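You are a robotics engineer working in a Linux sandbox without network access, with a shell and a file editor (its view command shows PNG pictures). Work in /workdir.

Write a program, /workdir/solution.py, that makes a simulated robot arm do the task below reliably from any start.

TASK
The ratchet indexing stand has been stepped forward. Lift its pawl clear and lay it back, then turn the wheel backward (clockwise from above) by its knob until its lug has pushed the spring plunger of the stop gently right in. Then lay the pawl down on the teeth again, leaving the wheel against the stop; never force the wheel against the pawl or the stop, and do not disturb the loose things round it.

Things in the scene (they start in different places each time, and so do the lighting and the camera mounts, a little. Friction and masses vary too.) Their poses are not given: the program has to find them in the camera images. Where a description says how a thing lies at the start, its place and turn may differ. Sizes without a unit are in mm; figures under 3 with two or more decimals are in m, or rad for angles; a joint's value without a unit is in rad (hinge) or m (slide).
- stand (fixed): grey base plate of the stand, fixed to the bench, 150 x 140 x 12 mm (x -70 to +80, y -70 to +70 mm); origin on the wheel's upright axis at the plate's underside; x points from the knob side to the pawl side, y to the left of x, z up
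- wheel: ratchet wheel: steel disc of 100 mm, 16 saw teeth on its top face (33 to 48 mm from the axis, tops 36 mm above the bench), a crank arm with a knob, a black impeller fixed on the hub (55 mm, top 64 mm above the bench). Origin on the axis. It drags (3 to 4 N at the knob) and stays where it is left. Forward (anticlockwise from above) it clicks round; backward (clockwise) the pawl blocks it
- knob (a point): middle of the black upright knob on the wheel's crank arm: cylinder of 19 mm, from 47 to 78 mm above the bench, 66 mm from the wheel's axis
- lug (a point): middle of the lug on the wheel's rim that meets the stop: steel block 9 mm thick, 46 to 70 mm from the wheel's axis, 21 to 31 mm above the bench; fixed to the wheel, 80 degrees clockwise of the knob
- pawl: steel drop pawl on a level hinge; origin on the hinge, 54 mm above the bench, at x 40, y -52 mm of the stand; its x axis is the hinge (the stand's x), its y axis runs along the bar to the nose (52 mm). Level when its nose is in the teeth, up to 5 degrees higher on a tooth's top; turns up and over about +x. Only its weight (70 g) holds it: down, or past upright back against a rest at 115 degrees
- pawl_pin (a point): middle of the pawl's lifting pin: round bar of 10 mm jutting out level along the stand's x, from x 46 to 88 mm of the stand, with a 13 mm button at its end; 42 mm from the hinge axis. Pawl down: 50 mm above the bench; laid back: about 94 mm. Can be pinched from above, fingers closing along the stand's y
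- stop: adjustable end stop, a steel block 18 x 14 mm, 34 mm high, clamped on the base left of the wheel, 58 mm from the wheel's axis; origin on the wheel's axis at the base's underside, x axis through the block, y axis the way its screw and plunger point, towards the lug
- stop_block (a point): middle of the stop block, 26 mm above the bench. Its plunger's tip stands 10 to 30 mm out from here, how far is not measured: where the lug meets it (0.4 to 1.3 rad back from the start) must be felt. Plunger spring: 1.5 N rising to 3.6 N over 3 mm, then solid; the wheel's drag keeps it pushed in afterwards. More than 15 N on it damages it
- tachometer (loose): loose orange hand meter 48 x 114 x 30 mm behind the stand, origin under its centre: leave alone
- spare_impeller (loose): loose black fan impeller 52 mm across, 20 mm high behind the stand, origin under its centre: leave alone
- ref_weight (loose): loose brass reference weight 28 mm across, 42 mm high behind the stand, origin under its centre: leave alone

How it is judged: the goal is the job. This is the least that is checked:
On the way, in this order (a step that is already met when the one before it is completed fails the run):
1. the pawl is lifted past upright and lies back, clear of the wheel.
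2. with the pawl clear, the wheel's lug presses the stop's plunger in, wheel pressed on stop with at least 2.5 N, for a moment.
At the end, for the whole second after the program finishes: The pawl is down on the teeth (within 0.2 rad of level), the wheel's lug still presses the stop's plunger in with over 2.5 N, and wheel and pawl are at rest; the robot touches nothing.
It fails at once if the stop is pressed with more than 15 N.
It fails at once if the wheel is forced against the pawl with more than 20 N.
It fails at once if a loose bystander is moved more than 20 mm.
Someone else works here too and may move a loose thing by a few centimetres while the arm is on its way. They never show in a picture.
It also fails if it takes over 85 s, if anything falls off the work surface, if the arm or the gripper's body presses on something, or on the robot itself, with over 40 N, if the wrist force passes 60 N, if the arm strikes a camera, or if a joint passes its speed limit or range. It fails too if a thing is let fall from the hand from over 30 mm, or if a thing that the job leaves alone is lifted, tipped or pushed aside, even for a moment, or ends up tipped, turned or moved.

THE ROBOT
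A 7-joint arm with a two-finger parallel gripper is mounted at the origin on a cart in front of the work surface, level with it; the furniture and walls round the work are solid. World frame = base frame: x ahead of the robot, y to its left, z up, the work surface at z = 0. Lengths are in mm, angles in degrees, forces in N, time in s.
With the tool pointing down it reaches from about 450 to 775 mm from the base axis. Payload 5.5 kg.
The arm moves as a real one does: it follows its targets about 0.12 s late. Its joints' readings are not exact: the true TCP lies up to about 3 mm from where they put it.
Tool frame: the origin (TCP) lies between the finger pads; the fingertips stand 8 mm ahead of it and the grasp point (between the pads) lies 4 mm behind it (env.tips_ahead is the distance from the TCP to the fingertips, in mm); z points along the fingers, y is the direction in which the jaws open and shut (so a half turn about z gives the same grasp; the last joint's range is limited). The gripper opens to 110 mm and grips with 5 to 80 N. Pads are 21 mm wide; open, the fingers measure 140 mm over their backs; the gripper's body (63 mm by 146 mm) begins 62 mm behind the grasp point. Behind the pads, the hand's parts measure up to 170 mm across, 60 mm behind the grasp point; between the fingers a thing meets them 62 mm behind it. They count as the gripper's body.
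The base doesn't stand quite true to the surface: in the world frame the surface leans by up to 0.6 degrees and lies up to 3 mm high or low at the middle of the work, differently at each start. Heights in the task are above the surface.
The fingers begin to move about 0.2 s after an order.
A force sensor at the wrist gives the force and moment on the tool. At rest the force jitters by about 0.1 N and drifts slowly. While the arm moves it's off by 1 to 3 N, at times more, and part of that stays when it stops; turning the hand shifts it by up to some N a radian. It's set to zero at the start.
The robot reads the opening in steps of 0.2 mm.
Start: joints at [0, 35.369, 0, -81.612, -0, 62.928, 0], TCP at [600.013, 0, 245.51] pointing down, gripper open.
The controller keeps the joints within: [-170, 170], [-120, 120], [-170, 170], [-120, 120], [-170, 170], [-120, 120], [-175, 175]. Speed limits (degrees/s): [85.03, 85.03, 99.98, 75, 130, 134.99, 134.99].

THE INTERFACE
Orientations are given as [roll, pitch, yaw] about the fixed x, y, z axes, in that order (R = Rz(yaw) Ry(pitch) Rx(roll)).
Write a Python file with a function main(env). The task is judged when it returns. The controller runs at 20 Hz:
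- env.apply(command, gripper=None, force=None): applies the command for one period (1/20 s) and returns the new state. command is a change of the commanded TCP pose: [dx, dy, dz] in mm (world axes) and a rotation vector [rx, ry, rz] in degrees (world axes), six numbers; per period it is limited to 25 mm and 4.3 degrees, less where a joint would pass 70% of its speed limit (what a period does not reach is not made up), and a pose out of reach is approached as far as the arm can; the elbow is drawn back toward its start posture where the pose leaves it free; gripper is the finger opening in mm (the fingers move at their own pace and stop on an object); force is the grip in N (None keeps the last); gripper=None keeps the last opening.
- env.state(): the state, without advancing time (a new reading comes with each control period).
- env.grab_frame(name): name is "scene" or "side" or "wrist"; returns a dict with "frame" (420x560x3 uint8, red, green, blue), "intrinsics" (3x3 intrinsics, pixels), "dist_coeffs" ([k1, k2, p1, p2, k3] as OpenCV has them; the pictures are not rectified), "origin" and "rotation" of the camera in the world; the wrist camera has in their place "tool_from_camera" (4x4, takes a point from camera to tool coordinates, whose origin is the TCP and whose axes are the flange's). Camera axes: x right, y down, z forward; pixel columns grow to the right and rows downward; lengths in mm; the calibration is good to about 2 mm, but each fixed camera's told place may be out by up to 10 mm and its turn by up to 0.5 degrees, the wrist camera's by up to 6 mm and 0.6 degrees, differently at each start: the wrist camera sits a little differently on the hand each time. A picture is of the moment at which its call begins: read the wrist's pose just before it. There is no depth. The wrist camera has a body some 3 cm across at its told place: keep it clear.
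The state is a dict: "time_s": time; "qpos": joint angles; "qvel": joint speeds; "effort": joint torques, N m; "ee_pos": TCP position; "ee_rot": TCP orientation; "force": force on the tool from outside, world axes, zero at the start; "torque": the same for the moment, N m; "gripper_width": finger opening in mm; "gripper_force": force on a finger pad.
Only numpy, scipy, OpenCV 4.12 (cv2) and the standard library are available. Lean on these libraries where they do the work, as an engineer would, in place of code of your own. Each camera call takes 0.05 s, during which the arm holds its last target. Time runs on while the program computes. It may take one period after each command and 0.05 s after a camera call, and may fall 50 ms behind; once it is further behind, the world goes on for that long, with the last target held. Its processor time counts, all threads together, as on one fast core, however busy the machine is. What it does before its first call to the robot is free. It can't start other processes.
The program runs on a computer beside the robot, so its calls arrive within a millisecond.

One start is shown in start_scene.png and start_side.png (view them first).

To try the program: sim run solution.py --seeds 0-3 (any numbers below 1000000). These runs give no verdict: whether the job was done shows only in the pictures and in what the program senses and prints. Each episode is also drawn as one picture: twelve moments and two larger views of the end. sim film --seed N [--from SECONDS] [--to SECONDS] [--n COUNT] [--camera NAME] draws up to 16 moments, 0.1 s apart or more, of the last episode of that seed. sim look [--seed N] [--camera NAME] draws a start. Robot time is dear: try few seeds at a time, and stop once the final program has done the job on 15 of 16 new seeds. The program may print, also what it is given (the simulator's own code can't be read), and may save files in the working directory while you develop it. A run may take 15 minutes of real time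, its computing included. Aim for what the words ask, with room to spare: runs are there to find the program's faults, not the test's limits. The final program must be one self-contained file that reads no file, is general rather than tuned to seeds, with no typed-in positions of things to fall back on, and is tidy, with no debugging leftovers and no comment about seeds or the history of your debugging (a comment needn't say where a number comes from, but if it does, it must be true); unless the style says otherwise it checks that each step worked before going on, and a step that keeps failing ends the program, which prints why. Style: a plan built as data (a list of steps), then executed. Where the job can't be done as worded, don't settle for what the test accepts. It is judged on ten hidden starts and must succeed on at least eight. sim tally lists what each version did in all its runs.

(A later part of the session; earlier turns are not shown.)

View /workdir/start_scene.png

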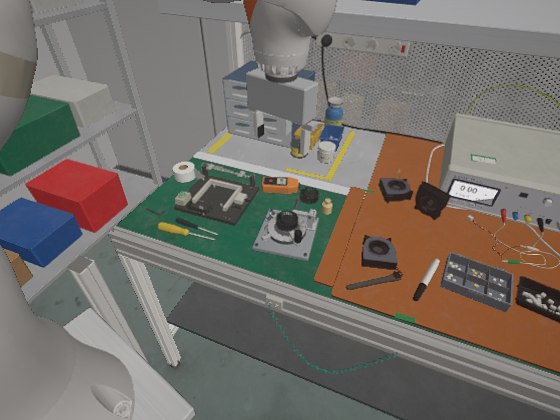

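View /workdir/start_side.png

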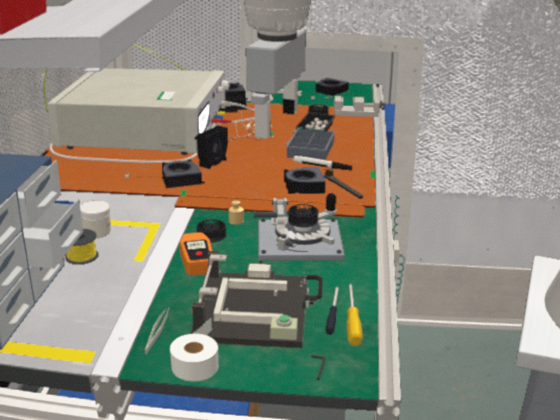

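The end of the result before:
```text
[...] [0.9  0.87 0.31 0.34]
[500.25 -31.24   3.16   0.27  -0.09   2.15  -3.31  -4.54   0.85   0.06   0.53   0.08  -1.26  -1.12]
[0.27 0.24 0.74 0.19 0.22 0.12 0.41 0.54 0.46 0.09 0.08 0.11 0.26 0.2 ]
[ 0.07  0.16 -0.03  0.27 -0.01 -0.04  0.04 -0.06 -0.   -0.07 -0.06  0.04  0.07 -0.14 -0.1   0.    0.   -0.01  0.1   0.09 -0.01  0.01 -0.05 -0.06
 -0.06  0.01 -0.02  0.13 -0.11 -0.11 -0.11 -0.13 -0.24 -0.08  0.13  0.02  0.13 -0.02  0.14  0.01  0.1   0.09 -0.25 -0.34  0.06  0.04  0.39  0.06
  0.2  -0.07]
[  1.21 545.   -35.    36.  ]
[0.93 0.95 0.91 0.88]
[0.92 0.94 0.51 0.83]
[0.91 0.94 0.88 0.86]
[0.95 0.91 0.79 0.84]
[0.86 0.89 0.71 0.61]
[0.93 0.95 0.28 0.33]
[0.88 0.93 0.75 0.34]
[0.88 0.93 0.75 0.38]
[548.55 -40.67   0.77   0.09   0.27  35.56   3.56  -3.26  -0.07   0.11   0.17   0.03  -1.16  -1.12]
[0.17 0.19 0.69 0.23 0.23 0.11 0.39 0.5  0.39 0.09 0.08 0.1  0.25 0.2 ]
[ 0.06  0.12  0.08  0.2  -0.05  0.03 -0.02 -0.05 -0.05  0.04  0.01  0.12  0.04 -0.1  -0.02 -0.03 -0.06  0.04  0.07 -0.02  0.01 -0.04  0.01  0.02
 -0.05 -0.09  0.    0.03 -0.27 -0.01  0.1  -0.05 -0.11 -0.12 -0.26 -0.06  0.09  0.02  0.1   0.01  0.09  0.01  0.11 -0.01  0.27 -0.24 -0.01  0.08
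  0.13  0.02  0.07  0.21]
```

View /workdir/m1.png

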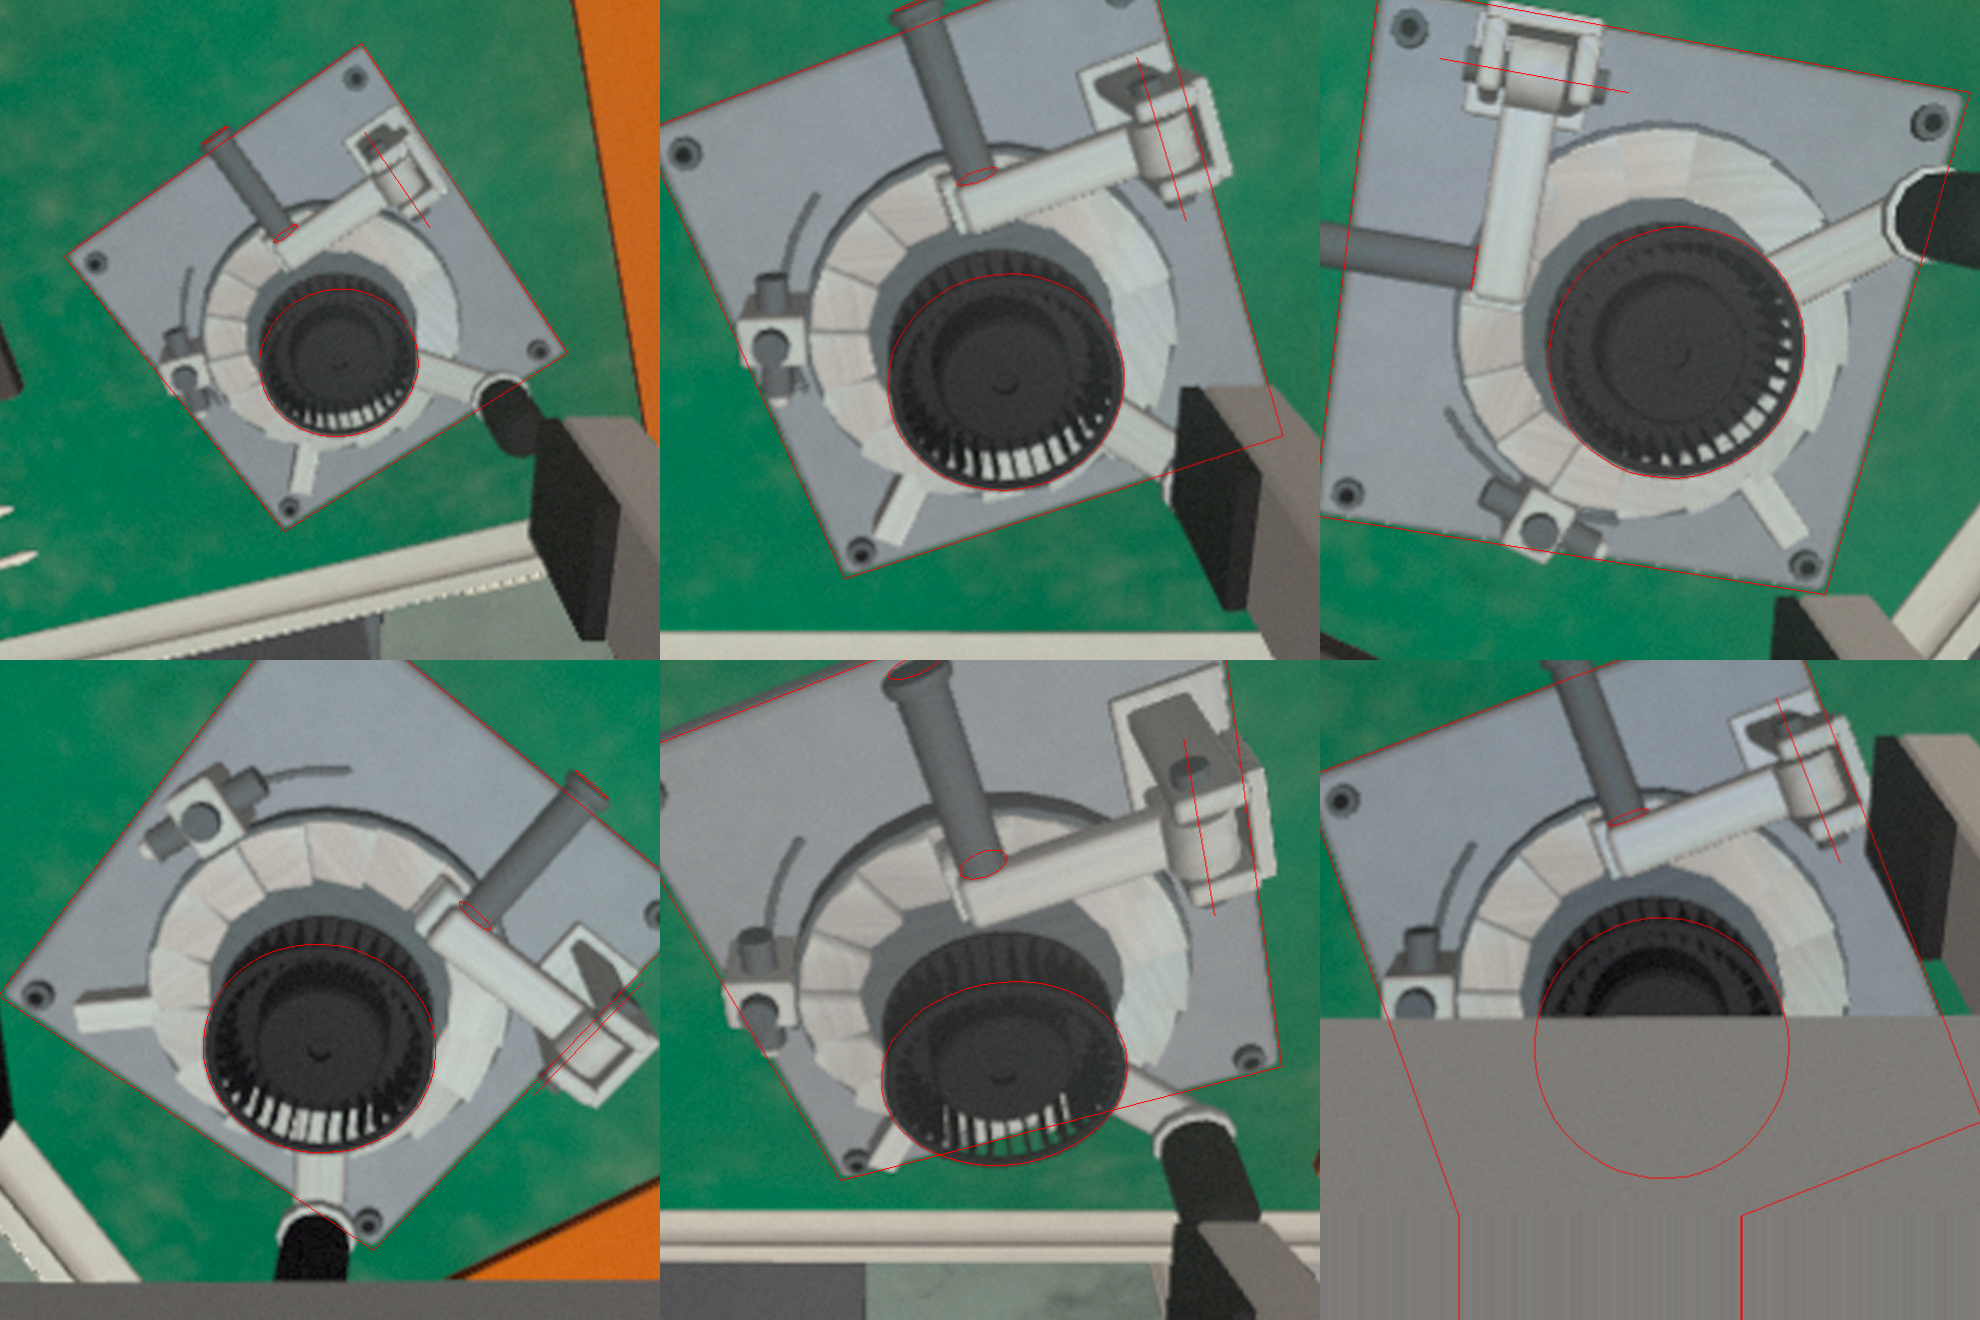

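```bash
cd /workdir; cat > solution.py <<'E'
"""Reset the ratchet indexing stand: pawl back, wheel onto its stop, pawl down.

The wrist camera finds the stand and the knob; the force sensor finds the
pawl's rest, the stop and the teeth. Lengths are in mm, angles in degrees,
forces in N. "Stand frame" is the frame of the stand's base plate.
"""
from collections import namedtuple

import cv2
import numpy as np
from scipy import ndimage
from scipy.optimize import least_squares
from scipy.spatial.transform import Rotation

PERIOD = 0.05
TIME_LIMIT = 85.0
DOWN = Rotation.from_euler("xyz", [180, 0, 180], degrees=True)
GRASP_BEHIND_TCP = 4.0

# The stand, in the stand frame.
PLATE_CENTRE_X, PLATE_HALF, PLATE_TOP = 5.0, (75.0, 70.0), 12.0
SCREWS = np.array([[71, 61, 14], [71, -61, 14], [-61, -61, 14], [-61, 61, 14]], float)
HINGE_Y, HINGE_Z = -52.0, 54.0
PIN_X, PIN_ARM, PIN_WIDTH = 67.0, 42.0, 10.0
PIN_BELOW_BAR = 5.5             # angle about the hinge
PAWL_DOWN, PAWL_ON_TOOTH, PAWL_BACK = 0.0, 5.0, 115.0
KNOB_ARM, KNOB_WIDTH, KNOB_TOP, KNOB_GRASP_Z = 66.0, 19.0, 78.0, 67.0
LONGEST_TURN = 84.0             # to the plunger, its stroke, and a margin
CLEAR_Z = 135.0                 # grasp point height that clears the raised pawl

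# How things are handled.
PIN_OPENING, PIN_GRIP = 28.0, 6.0
KNOB_OPENING, KNOB_CAGE, KNOB_GRIP = 40.0, 23.0, 30.0
BUMP_FORCE = 10.0               # unexpected contact on a free move
PAWL_FORCE_LIMIT = 15.0
PAWL_TOUCH = 2.0
SWEEP_SPEED, PRESS_SPEED = 7.0, 1.2     # of the knob, mm/s
PLUNGER_RISE = 1.8              # over the drag: the lug has met the plunger
HOME_FORCE = 9.5                # drag and full spring come to at most 7.2 at the knob


class StepFailed(Exception):
    """A step did not have the effect it should."""


def require(condition, why):
    if not condition:
        raise StepFailed(why)


# ---------------------------------------------------------------- geometry

def pose(rotation, position):
    matrix = np.eye(4)
    matrix[:3, :3], matrix[:3, 3] = rotation.as_matrix(), position
    return matrix


def pose_of_vector(v):
    """Pose from a position followed by a rotation vector."""
    return pose(Rotation.from_rotvec(v[3:], degrees=True), v[:3])


def pose_change(start, goal):
    """The translation and rotation vector, in world axes, from one pose to another."""
    turn = Rotation.from_matrix(goal[:3, :3] @ start[:3, :3].T)
    return np.r_[goal[:3, 3] - start[:3, 3], turn.as_rotvec(degrees=True)]


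def transform(matrix, points):
    return np.asarray(points, float) @ matrix[:3, :3].T + matrix[:3, 3]


def about(axis, angle):
    return Rotation.from_euler(axis, angle, degrees=True)


def wrap(angle, period=360.0):
    return (angle + period / 2) % period - period / 2


def cos_sin(angle):
    return np.cos(np.radians(angle)), np.sin(np.radians(angle))


def ease(count):
    """Fractions of a path that starts and ends at rest, one for each period."""
    return (1 - np.cos(np.linspace(0, np.pi, count + 1)[1:])) / 2


def pin_outward(pawl):
    """Unit vector from the hinge to the pin, for a given angle of the pawl."""
    return np.array([0.0, *cos_sin(pawl - PIN_BELOW_BAR)])


def pin_point(pawl):
    return np.array([PIN_X, HINGE_Y, HINGE_Z]) + PIN_ARM * pin_outward(pawl)


def knob_point(wheel, height=KNOB_GRASP_Z):
    c, s = cos_sin(wheel)
    return np.array([KNOB_ARM * c, KNOB_ARM * s, height])


# ------------------------------------------------------------------ vision

class View:
    """A wrist camera picture together with the place it was taken from."""

    def __init__(self, tool, shot):
        self.image = shot["frame"]
        self.grey = cv2.cvtColor(self.image, cv2.COLOR_RGB2GRAY).astype(np.float32)
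        hsv = cv2.cvtColor(cv2.GaussianBlur(self.image, (3, 3), 0), cv2.COLOR_RGB2HSV)
        self.colourless = (hsv[..., 1] < 90).astype(np.float32)
        self.value = hsv[..., 2].astype(np.float32) / 255
        self.intrinsics = np.array(shot["intrinsics"], float)
        self.distortion = np.array(shot["dist_coeffs"], float)
        self.told_camera = tool @ np.array(shot["tool_from_camera"], float)

    def project(self, points, mount_error):
        local = transform(np.linalg.inv(self.told_camera @ mount_error), points)
        pixels, _ = cv2.projectPoints(local.reshape(-1, 3), np.zeros(3), np.zeros(3),
                                      self.intrinsics, self.distortion)
        return pixels.reshape(*local.shape[:-1], 2)

    def sample(self, channel, points, mount_error):
        """A channel's values at a two-dimensional array of world points."""
        pixels = self.project(points, mount_error).astype(np.float32)
        return cv2.remap(channel, pixels, None, cv2.INTER_LINEAR)


def search_stand(view):
    """Rough pose vector of the stand: plate, wheel and pin matched in top views."""
    step, half = 2.5, 48
    xs, ys = np.arange(350, 830, step), np.arange(-260, 260, step)
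    grid = np.dstack(np.meshgrid(xs, ys))

    def top_view(channel, height):
        return view.sample(channel, np.insert(grid, 2, height, axis=2), np.eye(4))

    def contrast(layer, bright, dark):
        kernel = bright / bright.sum() - dark / dark.sum()
        return cv2.matchTemplate(layer, kernel.astype(np.float32), cv2.TM_CCORR)

    plate = top_view(view.colourless * np.minimum(2 * view.value, 1), PLATE_TOP)
    _, pin_y, pin_z = pin_point(PAWL_DOWN)
    upper = top_view(view.value, pin_z)
    u, v = np.meshgrid(*[np.arange(-half, half + 1) * step] * 2)
    radius = np.hypot(u, v)
    wheel_score = contrast(upper, (radius > 34) & (radius < 46), radius < 24)
    matches = []
    for yaw in range(-180, 180, 4):
        c, s = cos_sin(yaw)
        x, y = c * u + s * v, c * v - s * u
        outside = np.maximum(abs(x - PLATE_CENTRE_X) - PLATE_HALF[0], abs(y) - PLATE_HALF[1])
        along_pin, off_pin = abs(x - 64) < 14, abs(y - pin_y)
        plate_score = contrast(plate, abs(outside + 7) < 7, abs(outside - 7) < 7)
        pin_score = contrast(upper, along_pin & (abs(off_pin - 13) < 5), along_pin & (off_pin < 4))
        _, score, _, (i, j) = cv2.minMaxLoc(plate_score + (wheel_score + pin_score) / 2)
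        matches.append((score, xs[i + half], ys[j + half], yaw))
    score, x, y, yaw = max(matches)
    require(score > 0.6, "the stand is not to be seen")
    return np.array([x, y, 0, 0, 0, yaw], float)


def find_screws(view, stand, mount_error, reach):
    """(screw, pixel) for each corner screw seen within reach of where it is expected."""
    step, half = 0.5, 14
    span = int(reach / step)
    offsets = np.arange(-span - half, span + half + 1) * step
    grid = np.insert(np.dstack(np.meshgrid(offsets, offsets)), 2, 0, axis=2)
    radius = np.linalg.norm(grid, axis=2)[span:-span, span:-span]
    template = np.interp(radius, [1.4, 2.6, 3.6, 4.8], [0, 0.2, 0.2, 1]).astype(np.float32)
    disc = (radius < 6.8).astype(np.float32)
    found = []
    for screw in SCREWS:
        patch = view.sample(view.grey, transform(stand, screw + grid), mount_error)
        match = cv2.matchTemplate(patch, template, cv2.TM_CCOEFF_NORMED, mask=disc)
        match = np.nan_to_num(match, posinf=0, neginf=0)
        _, best, _, (i, j) = cv2.minMaxLoc(match)
        if best > 0.75:
            peak = np.maximum(match - best + 0.08, 0)
            labels, _ = ndimage.label(peak)
            j, i = ndimage.center_of_mass(peak, labels, labels[j, i])
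            centre = screw + step * np.array([i - span, j - span, 0])
            found.append((screw, view.project(transform(stand, centre), mount_error)))
    return found


def fit_stand(views, rough):
    """The stand's pose and the camera's mounting error that together explain all views."""
    pixel_spread, lean_spread = 0.3, 0.4
    mount_spread = np.repeat([4.0, 0.4], 3)

    def misses(x):
        stand, mount_error = pose_of_vector(x[:6]), pose_of_vector(x[6:])
        return np.array([view.project(transform(stand, screw), mount_error) - pixel
                         for view, screw, pixel in sightings])

    def residuals(x):
        return np.r_[misses(x).ravel() / pixel_spread, x[3:5] / lean_spread, x[6:] / mount_spread]

    x = np.r_[rough, np.zeros(6)]
    for reach in (15, 4):
        stand, mount_error = pose_of_vector(x[:6]), pose_of_vector(x[6:])
        sightings = [(view, screw, pixel) for view in views
                     for screw, pixel in find_screws(view, stand, mount_error, reach)]
        require(len(sightings) >= 9, "too few of the stand's screws are to be seen")
        x = least_squares(residuals, x, loss="soft_l1").x
    agreeing = np.sum(np.linalg.norm(misses(x), axis=1) < 1.0)
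    require(agreeing >= 9, "the views of the stand disagree")
    return pose_of_vector(x[:6]), pose_of_vector(x[6:])


def find_wheel(views, stand, mount_error):
    """The wheel's angle: where on its circle the knob stands out black."""
    def contrast(view, angles):
        tops = np.array([knob_point(angle, KNOB_TOP) for angle in angles])[:, None]
        eye = transform(np.linalg.inv(stand), view.told_camera[:3, 3])
        across = np.cross(tops - eye, [0, 0, 1])
        across /= np.linalg.norm(across, axis=2, keepdims=True)
        c, s = cos_sin(np.arange(0, 360, 20))
        ring = np.c_[c, s, 0 * c]

        def brightness(radii):
            parts = [tops + r * ring for r in radii]
            parts += [tops + side * r * across - [0, 0, drop]
                      for r in radii for side in (-1, 1) for drop in range(4, 26, 4)]
            points = transform(stand, np.concatenate(parts, axis=1))
            return np.log(view.sample(view.value, points, mount_error) + 0.05).mean(axis=1)

        return brightness((10.5, 12)) - brightness((4, 7, 8.5))

    angles = np.arange(-180, 180, 3.0)
    best = angles[sum(contrast(view, angles) for view in views).argmax()]
    angles = best + np.arange(-4, 4, 0.2)
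    scores = np.mean([contrast(view, angles) for view in views], axis=0)
    require(scores.max() > 0.25, "the knob is not to be seen")
    return angles[scores.argmax()]


def pin_evidence(view, stand, mount_error, pawl):
    """How clearly a dark grey bar shows where the pin would be at this pawl angle."""
    dark_grey = view.colourless * np.clip((0.6 - view.value) / 0.2, 0, 1)
    along = np.outer(np.arange(-12, 16, 2), [1, 0, 0])
    eye = transform(np.linalg.inv(stand), view.told_camera[:3, 3])
    across = np.cross(pin_point(pawl) - eye, [1, 0, 0])
    across /= np.linalg.norm(across)
    points = pin_point(pawl) + np.outer([-10, -2, 0, 2, 10], across)[:, None] + along
    rows = view.sample(dark_grey, transform(stand, points), mount_error).mean(axis=1)
    return rows[1:4].mean() - rows[[0, 4]].mean()


# --------------------------------------------------------------------- arm

class Arm:
    """Pose commands, the gripper and the force sensor."""

    def __init__(self, env):
        self.env = env
        self.state = env.state()
        self.target = self.pose()
        self.force_zero = np.zeros(3)

    def pose(self):
        return pose(about("xyz", self.state["ee_rot"]), self.state["ee_pos"])

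    def force(self):
        return self.state["force"] - self.force_zero

    def width(self):
        return self.state["gripper_width"]

    def step(self, target, opening=None, grip=None):
        self.state = self.env.apply(pose_change(self.target, target), gripper=opening, force=grip)
        self.target = target

    def hold(self, seconds):
        """Stand still, and return the mean force felt meanwhile."""
        forces = []
        for _ in range(round(seconds / PERIOD)):
            self.step(self.target)
            forces.append(self.force())
        return np.mean(forces, axis=0)

    def tare(self):
        self.force_zero = self.force_zero + self.hold(0.2)

    def move(self, goal, speed=160.0, turn_speed=55.0, opening=None, guarded=False):
        """Go straight to a pose and come to rest; a guarded move stops at any contact."""
        start, change = self.target, pose_change(self.target, goal)
        seconds = max(np.linalg.norm(change[:3]) / speed,
                      np.linalg.norm(change[3:]) / turn_speed, 0.3)
        force_before = self.force()
        for fraction in ease(int(seconds * np.pi / 2 / PERIOD)):
            target = pose_of_vector(fraction * change)
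            target[:3, :3] = target[:3, :3] @ start[:3, :3]
            target[:3, 3] += start[:3, 3]
            self.step(target, opening)
            if guarded and np.linalg.norm(self.force() - force_before) > BUMP_FORCE:
                self.move(start)
                raise StepFailed("the hand bumped into something")
        self.hold(0.3)

    def fingers(self, opening, grip=None):
        """Move the fingers, wait until they stand still, and return their opening."""
        self.step(self.target, opening, grip)
        self.hold(0.3)
        for _ in range(30):
            before = self.width()
            self.hold(0.1)
            if abs(self.width() - before) < 0.3:
                break
        return self.width()

    def look(self):
        self.state = self.env.state()
        return View(self.pose(), self.env.grab_frame("wrist"))


# --------------------------------------------------------------------- job

class Job:
    """The skills that the plan is made of, and what is known about the stand."""

    def __init__(self, env):
        self.arm = Arm(env)
        self.stand = None           # world pose
        self.mount_error = None     # the wrist camera's true pose relative to its told one
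        self.wheel = None           # direction of the knob in the stand frame
        self.wheel_start = None
        self.pawl = PAWL_DOWN
        self.knob_yaw = None        # hand's yaw relative to the wheel
        self.pin_offset = None      # where the hand holds the pin, relative to the model

    def hand(self, point, yaw):
        """Tool pose, pointing down, with its grasp point and yaw given in the stand frame."""
        return self.stand @ pose(about("z", yaw) * DOWN, point - np.array([0, 0, GRASP_BEHIND_TCP]))

    def easy_yaw(self, yaw):
        """This yaw or the half turn from it, whichever twists the wrist less."""
        stand_yaw = np.degrees(np.arctan2(self.stand[1, 0], self.stand[0, 0]))
        return wrap(yaw + stand_yaw, 180) - stand_yaw

    def in_stand(self, vector):
        return self.stand[:3, :3].T @ vector

    def look_from(self, yaw, tilt):
        """A view of the whole stand, from a pose swung about the wheel."""
        swing = pose(about("z", yaw) * about("y", tilt), self.stand[:3, 3] + [0, 0, 40])
        self.arm.move(swing @ pose(DOWN, [-20, 0, 115]), opening=110)
        return self.arm.look()

    def reach_down_to(self, point, yaw, opening):
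        self.arm.move(self.hand(np.r_[point[:2], CLEAR_Z], yaw), opening=opening)
        require(abs(self.arm.fingers(opening) - opening) < 3, "the fingers do not open as ordered")
        goal = self.hand(point, yaw)
        self.arm.move(goal, speed=70, guarded=True)
        require(np.linalg.norm(pose_change(self.arm.pose(), goal)) < 1.5,
                "the arm did not get to the stand")
        self.arm.tare()

    def let_go(self, opening):
        """Open the fingers slowly and draw the hand straight up."""
        for width in np.linspace(self.arm.width(), self.arm.width() + 8, 10):
            self.arm.step(self.arm.target, width)
        self.arm.fingers(opening)
        goal = self.arm.target.copy()
        goal[2, 3] = max(goal[2, 3], self.stand[2, 3] + CLEAR_Z)
        self.arm.move(goal, speed=120)

    # Finding things.

    def survey(self, viewpoints):
        views = [self.arm.look()]
        rough = search_stand(views[0])
        self.stand = pose_of_vector(rough)
        views += [self.look_from(yaw, tilt) for yaw, tilt in viewpoints]
        self.stand, self.mount_error = fit_stand(views, rough)
        self.wheel = self.wheel_start = find_wheel(views[1:], self.stand, self.mount_error)
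        print(f"stand at {self.stand[:3, 3].round(1)}, knob at {self.wheel:.1f} deg")

    def inspect(self, pawl):
        """Check by eye that the pawl lies as it should and the wheel is where it was left."""
        view = self.look_from(0, 0)
        evidence = {angle: pin_evidence(view, self.stand, self.mount_error, angle)
                    for angle in (PAWL_DOWN, PAWL_BACK)}
        self.pawl = max(evidence, key=evidence.get)
        shift = wrap(find_wheel([view], self.stand, self.mount_error) - self.wheel)
        print(f"pawl seen at {self.pawl:.0f} deg, knob {shift:.1f} deg from its place", evidence)
        require(self.pawl == pawl, "the pawl does not lie where it should")
        require(abs(shift) < 3, "the wheel has moved")

    # The pawl.

    def hold_pin_at(self, pawl):
        self.pawl = pawl
        self.arm.step(self.hand(pin_point(pawl) + self.pin_offset, self.easy_yaw(0)))
        force = self.in_stand(self.arm.force())
        require(np.linalg.norm(force) < PAWL_FORCE_LIMIT, "the pawl does not swing freely")
        require(abs(self.arm.width() - PIN_WIDTH) < 2.5, "the pin is not between the fingers")
        return force

    def pinch_pin(self):
        self.pin_offset = np.zeros(3)
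        self.reach_down_to(pin_point(self.pawl), self.easy_yaw(0), PIN_OPENING)
        self.arm.fingers(0, PIN_GRIP)
        for _ in range(8):
            self.pin_offset[1] += 0.03 * self.hold_pin_at(self.pawl)[1]

    def swing_pawl(self, goal, seconds):
        """Carry the pin round the hinge, giving way to any pull along the pawl."""
        start = self.pawl
        for fraction in ease(int(seconds / PERIOD)):
            force = self.hold_pin_at(start + fraction * (goal - start))
            outward = pin_outward(self.pawl)
            pull = force @ outward
            self.pin_offset += 0.02 * (pull - np.clip(pull, -2, 2)) * outward
        self.arm.hold(0.3)

    def seat_pawl(self, limit):
        """Swing slowly on, no further than the limit, until the pawl is felt to come to lie."""
        direction = np.sign(limit - self.pawl)
        resistances = []
        for pawl in np.arange(self.pawl, limit, direction * 5 * PERIOD):
            onward = direction * np.cross([1, 0, 0], pin_outward(pawl))
            resistances.append(-self.hold_pin_at(pawl) @ onward)
            if len(resistances) > 12 and resistances[-1] > np.median(resistances[6:]) + PAWL_TOUCH:
                print(f"pawl came to lie at {pawl:.1f} deg")
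                return
        raise StepFailed("the pawl was not felt to come to lie")

    # The wheel.

    def carry_knob_to(self, wheel):
        """Set the hand on the knob's circle; return the force against turning backward."""
        self.wheel = wheel
        self.arm.step(self.hand(knob_point(wheel), wheel + self.knob_yaw))
        c, s = cos_sin(wheel)
        return self.in_stand(self.arm.force()) @ [-s, c, 0]

    def cage_knob(self):
        """Stand a pad either side of the knob, so that it can be pushed but never wrenched."""
        midway = self.wheel_start - LONGEST_TURN / 2
        self.knob_yaw = self.easy_yaw(midway) - midway
        self.reach_down_to(knob_point(self.wheel), self.wheel + self.knob_yaw, KNOB_OPENING)
        require(abs(self.arm.fingers(0, 5) - KNOB_WIDTH) < 2.5, "the knob is not between the fingers")
        self.arm.fingers(KNOB_CAGE, KNOB_GRIP)
        self.arm.tare()

    def push_knob(self, speed, distance, enough):
        """Turn backward until enough(forces so far) is true; say whether that happened."""
        forces = []
        for _ in range(int(distance / speed / PERIOD)):
            require(self.wheel > self.wheel_start - LONGEST_TURN, "the stop was not met")
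            forces.append(self.carry_knob_to(self.wheel - np.degrees(speed * PERIOD / KNOB_ARM)))
            if enough(forces):
                return True
        return False

    def ease_off_knob(self):
        """Draw the pushing pad back into the play, so that neither pad touches the knob."""
        c, s = cos_sin(self.wheel)
        lag = self.in_stand(self.arm.pose()[:3, 3] - self.arm.target[:3, 3]) @ [-s, c, 0]
        back = np.degrees((lag + (KNOB_CAGE - KNOB_WIDTH) / 2) / KNOB_ARM)
        for wheel in np.linspace(self.wheel, self.wheel + back, 5)[1:]:
            self.carry_knob_to(wheel)
        self.arm.hold(0.4)

    def turn_to_stop(self):
        """Sweep to the plunger, then zero the sensor afresh and creep until it is solid."""
        def plunger_met(forces):
            if forces[-1] > HOME_FORCE:
                return True
            return len(forces) > 30 and forces[-1] > np.median(forces[-30:-10]) + PLUNGER_RISE

        home = False
        while not home:
            self.push_knob(SWEEP_SPEED, 2 * KNOB_ARM, plunger_met)
            self.ease_off_knob()
            self.arm.tare()
            home = self.push_knob(PRESS_SPEED, 8, lambda forces: forces[-1] > HOME_FORCE)
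        force = np.linalg.norm(self.arm.hold(0.3))
        self.ease_off_knob()
        turned = self.wheel_start - self.wheel
        print(f"wheel turned back {turned:.1f} deg, pressed home with {force:.1f} N at the knob")
        require(turned > 18, "the wheel is blocked short of the stop")


# -------------------------------------------------------------------- plan

Step = namedtuple("Step", "name seconds actions")

PLAN = [
    Step("find the stand", 12, [
        (Job.survey, [(-45, -18), (45, -18), (0, 0)]),
    ]),
    Step("lay the pawl back", 15, [
        (Job.pinch_pin,),
        (Job.swing_pawl, PAWL_BACK - 9, 3.5),
        (Job.seat_pawl, PAWL_BACK + 10),
        (Job.let_go, PIN_OPENING),
        (Job.inspect, PAWL_BACK),
    ]),
    Step("turn the wheel onto the stop", 20, [
        (Job.cage_knob,),
        (Job.turn_to_stop,),
        (Job.let_go, KNOB_OPENING),
    ]),
    Step("lay the pawl down", 15, [
        (Job.pinch_pin,),
        (Job.swing_pawl, PAWL_ON_TOOTH + 6, 3.5),
        (Job.seat_pawl, PAWL_DOWN - 12),
        (Job.let_go, PIN_OPENING),
        (Job.inspect, PAWL_DOWN),
    ]),
]


def main(env):
    cv2.setNumThreads(1)
    job = Job(env)
    for step in PLAN:
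        try:
            for skill, *arguments in step.actions:
                skill(job, *arguments)
            print(f"{step.name}: done at {job.arm.state['time_s']:.1f} s")
        except StepFailed as why:
            print(f"{step.name}: {why}")
            return
E
cat > wrap.txt <<'E'

_main=main
def main(env):
    import pickle,time
    log=[];shots=[];marks=[];J=[]
    class W:
        def state(s): return env.state()
        def apply(s,c,gripper=None,force=None):
            st=env.apply(c,gripper=gripper,force=force); log.append((st,np.array(c),gripper,J[0].pawl,J[0].wheel)); return st
        def grab_frame(s,n):
            st=env.state(); f=env.grab_frame(n); shots.append((st,f)); return f
    oi=Job.__init__
    def ini(s,e): oi(s,e); J.append(s)
    Job.__init__=ini
    try: _main(W())
    finally:
        pickle.dump(dict(log=log,shots=shots,stand=J[0].stand,mount=J[0].mount_error),open('/workdir/data/run_%d_%d.pkl'%(time.time(),J[0].stand[0,3]),'wb'))
E
cat > plot.py <<'E'
import pickle,sys,glob,numpy as np,cv2
fs=sorted(glob.glob('data/run_*'))[-int(sys.argv[1]):]
rows=[]
for fn in fs:
    d=pickle.load(open(fn,'rb')); L=d['log']; R=d['stand'][:3,:3]
    t=np.array([l[0]['time_s'] for l in L]); F=np.array([l[0]['force'] for l in L])@R
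    w=np.radians([l[4] or 0 for l in L]); Ft=-np.sin(w)*F[:,0]+np.cos(w)*F[:,1]
    t0,t1=(float(sys.argv[2]),float(sys.argv[3])) if len(sys.argv)>2 else (0,t[-1])
    H=420;Wd=1900; im=np.full((H,Wd,3),255,np.uint8)
    X=lambda t:((t-t0)/(t1-t0)*Wd); Y=lambda f:H/2-f*14
    for f in range(-14,15,2): cv2.line(im,(0,int(Y(f))),(Wd,int(Y(f))),(225,)*3 if f else (120,)*3); cv2.putText(im,str(f),(0,int(Y(f))),0,.35,(0,0,0))
    for k in range(int(t0),int(t1)+1,2): cv2.line(im,(int(X(k)),0),(int(X(k)),H),(225,)*3); cv2.putText(im,str(k),(int(X(k)),H-3),0,.4,(0,0,0))
    for y,c in [(F[:,0],(0,0,255)),(F[:,1],(0,160,0)),(F[:,2],(255,0,0)),(Ft,(0,0,0)),(np.array([l[0]['gripper_width'] for l in L])/5-14,(0,160,255)),(np.array([l[3] for l in L])/10,(255,0,255))]:
        cv2.polylines(im,[np.c_[X(t),Y(y)].astype(np.int32)],False,c,1,cv2.LINE_AA)
    cv2.putText(im,fn,(30,15),0,.5,(0,0,0)); rows.append(im)
cv2.imwrite('p.png',np.vstack(rows))
E
cat solution.py wrap.txt > dev.py; sim run dev.py --seeds 0-1; python3 plot.py 2
```

View /workdir/p.png

```text
seed 0: ran (12.1 s, 0.25 s of it while the program computed)
  peaks (forces smoothed over 0.04 s; joint_speed as a share of its limit): {'wrist_N': 1.4, 'joint_speed': 0.67}
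  printed:
    stand at [500.8 -31.4   1.5], knob at -144.0 deg
    find the stand: done at 6.7 s
    lay the pawl back: the arm did not get to the stand
seed 1: ran (14.67 s, 0.17 s of it while the program computed)
  peaks (forces smoothed over 0.04 s; joint_speed as a share of its limit): {'wrist_N': 16.01, 'joint_speed': 0.68}
  printed:
    stand at [ 5.493e+02 -4.080e+01 -3.000e-01], knob at -144.4 deg
    find the stand: done at 6.3 s
    lay the pawl back: the pawl does not swing freely
seed 0 drawn, picture: /workdir/pics/film_6_0.png
seed 1 drawn, picture: /workdir/pics/film_6_1.png
2 run
```

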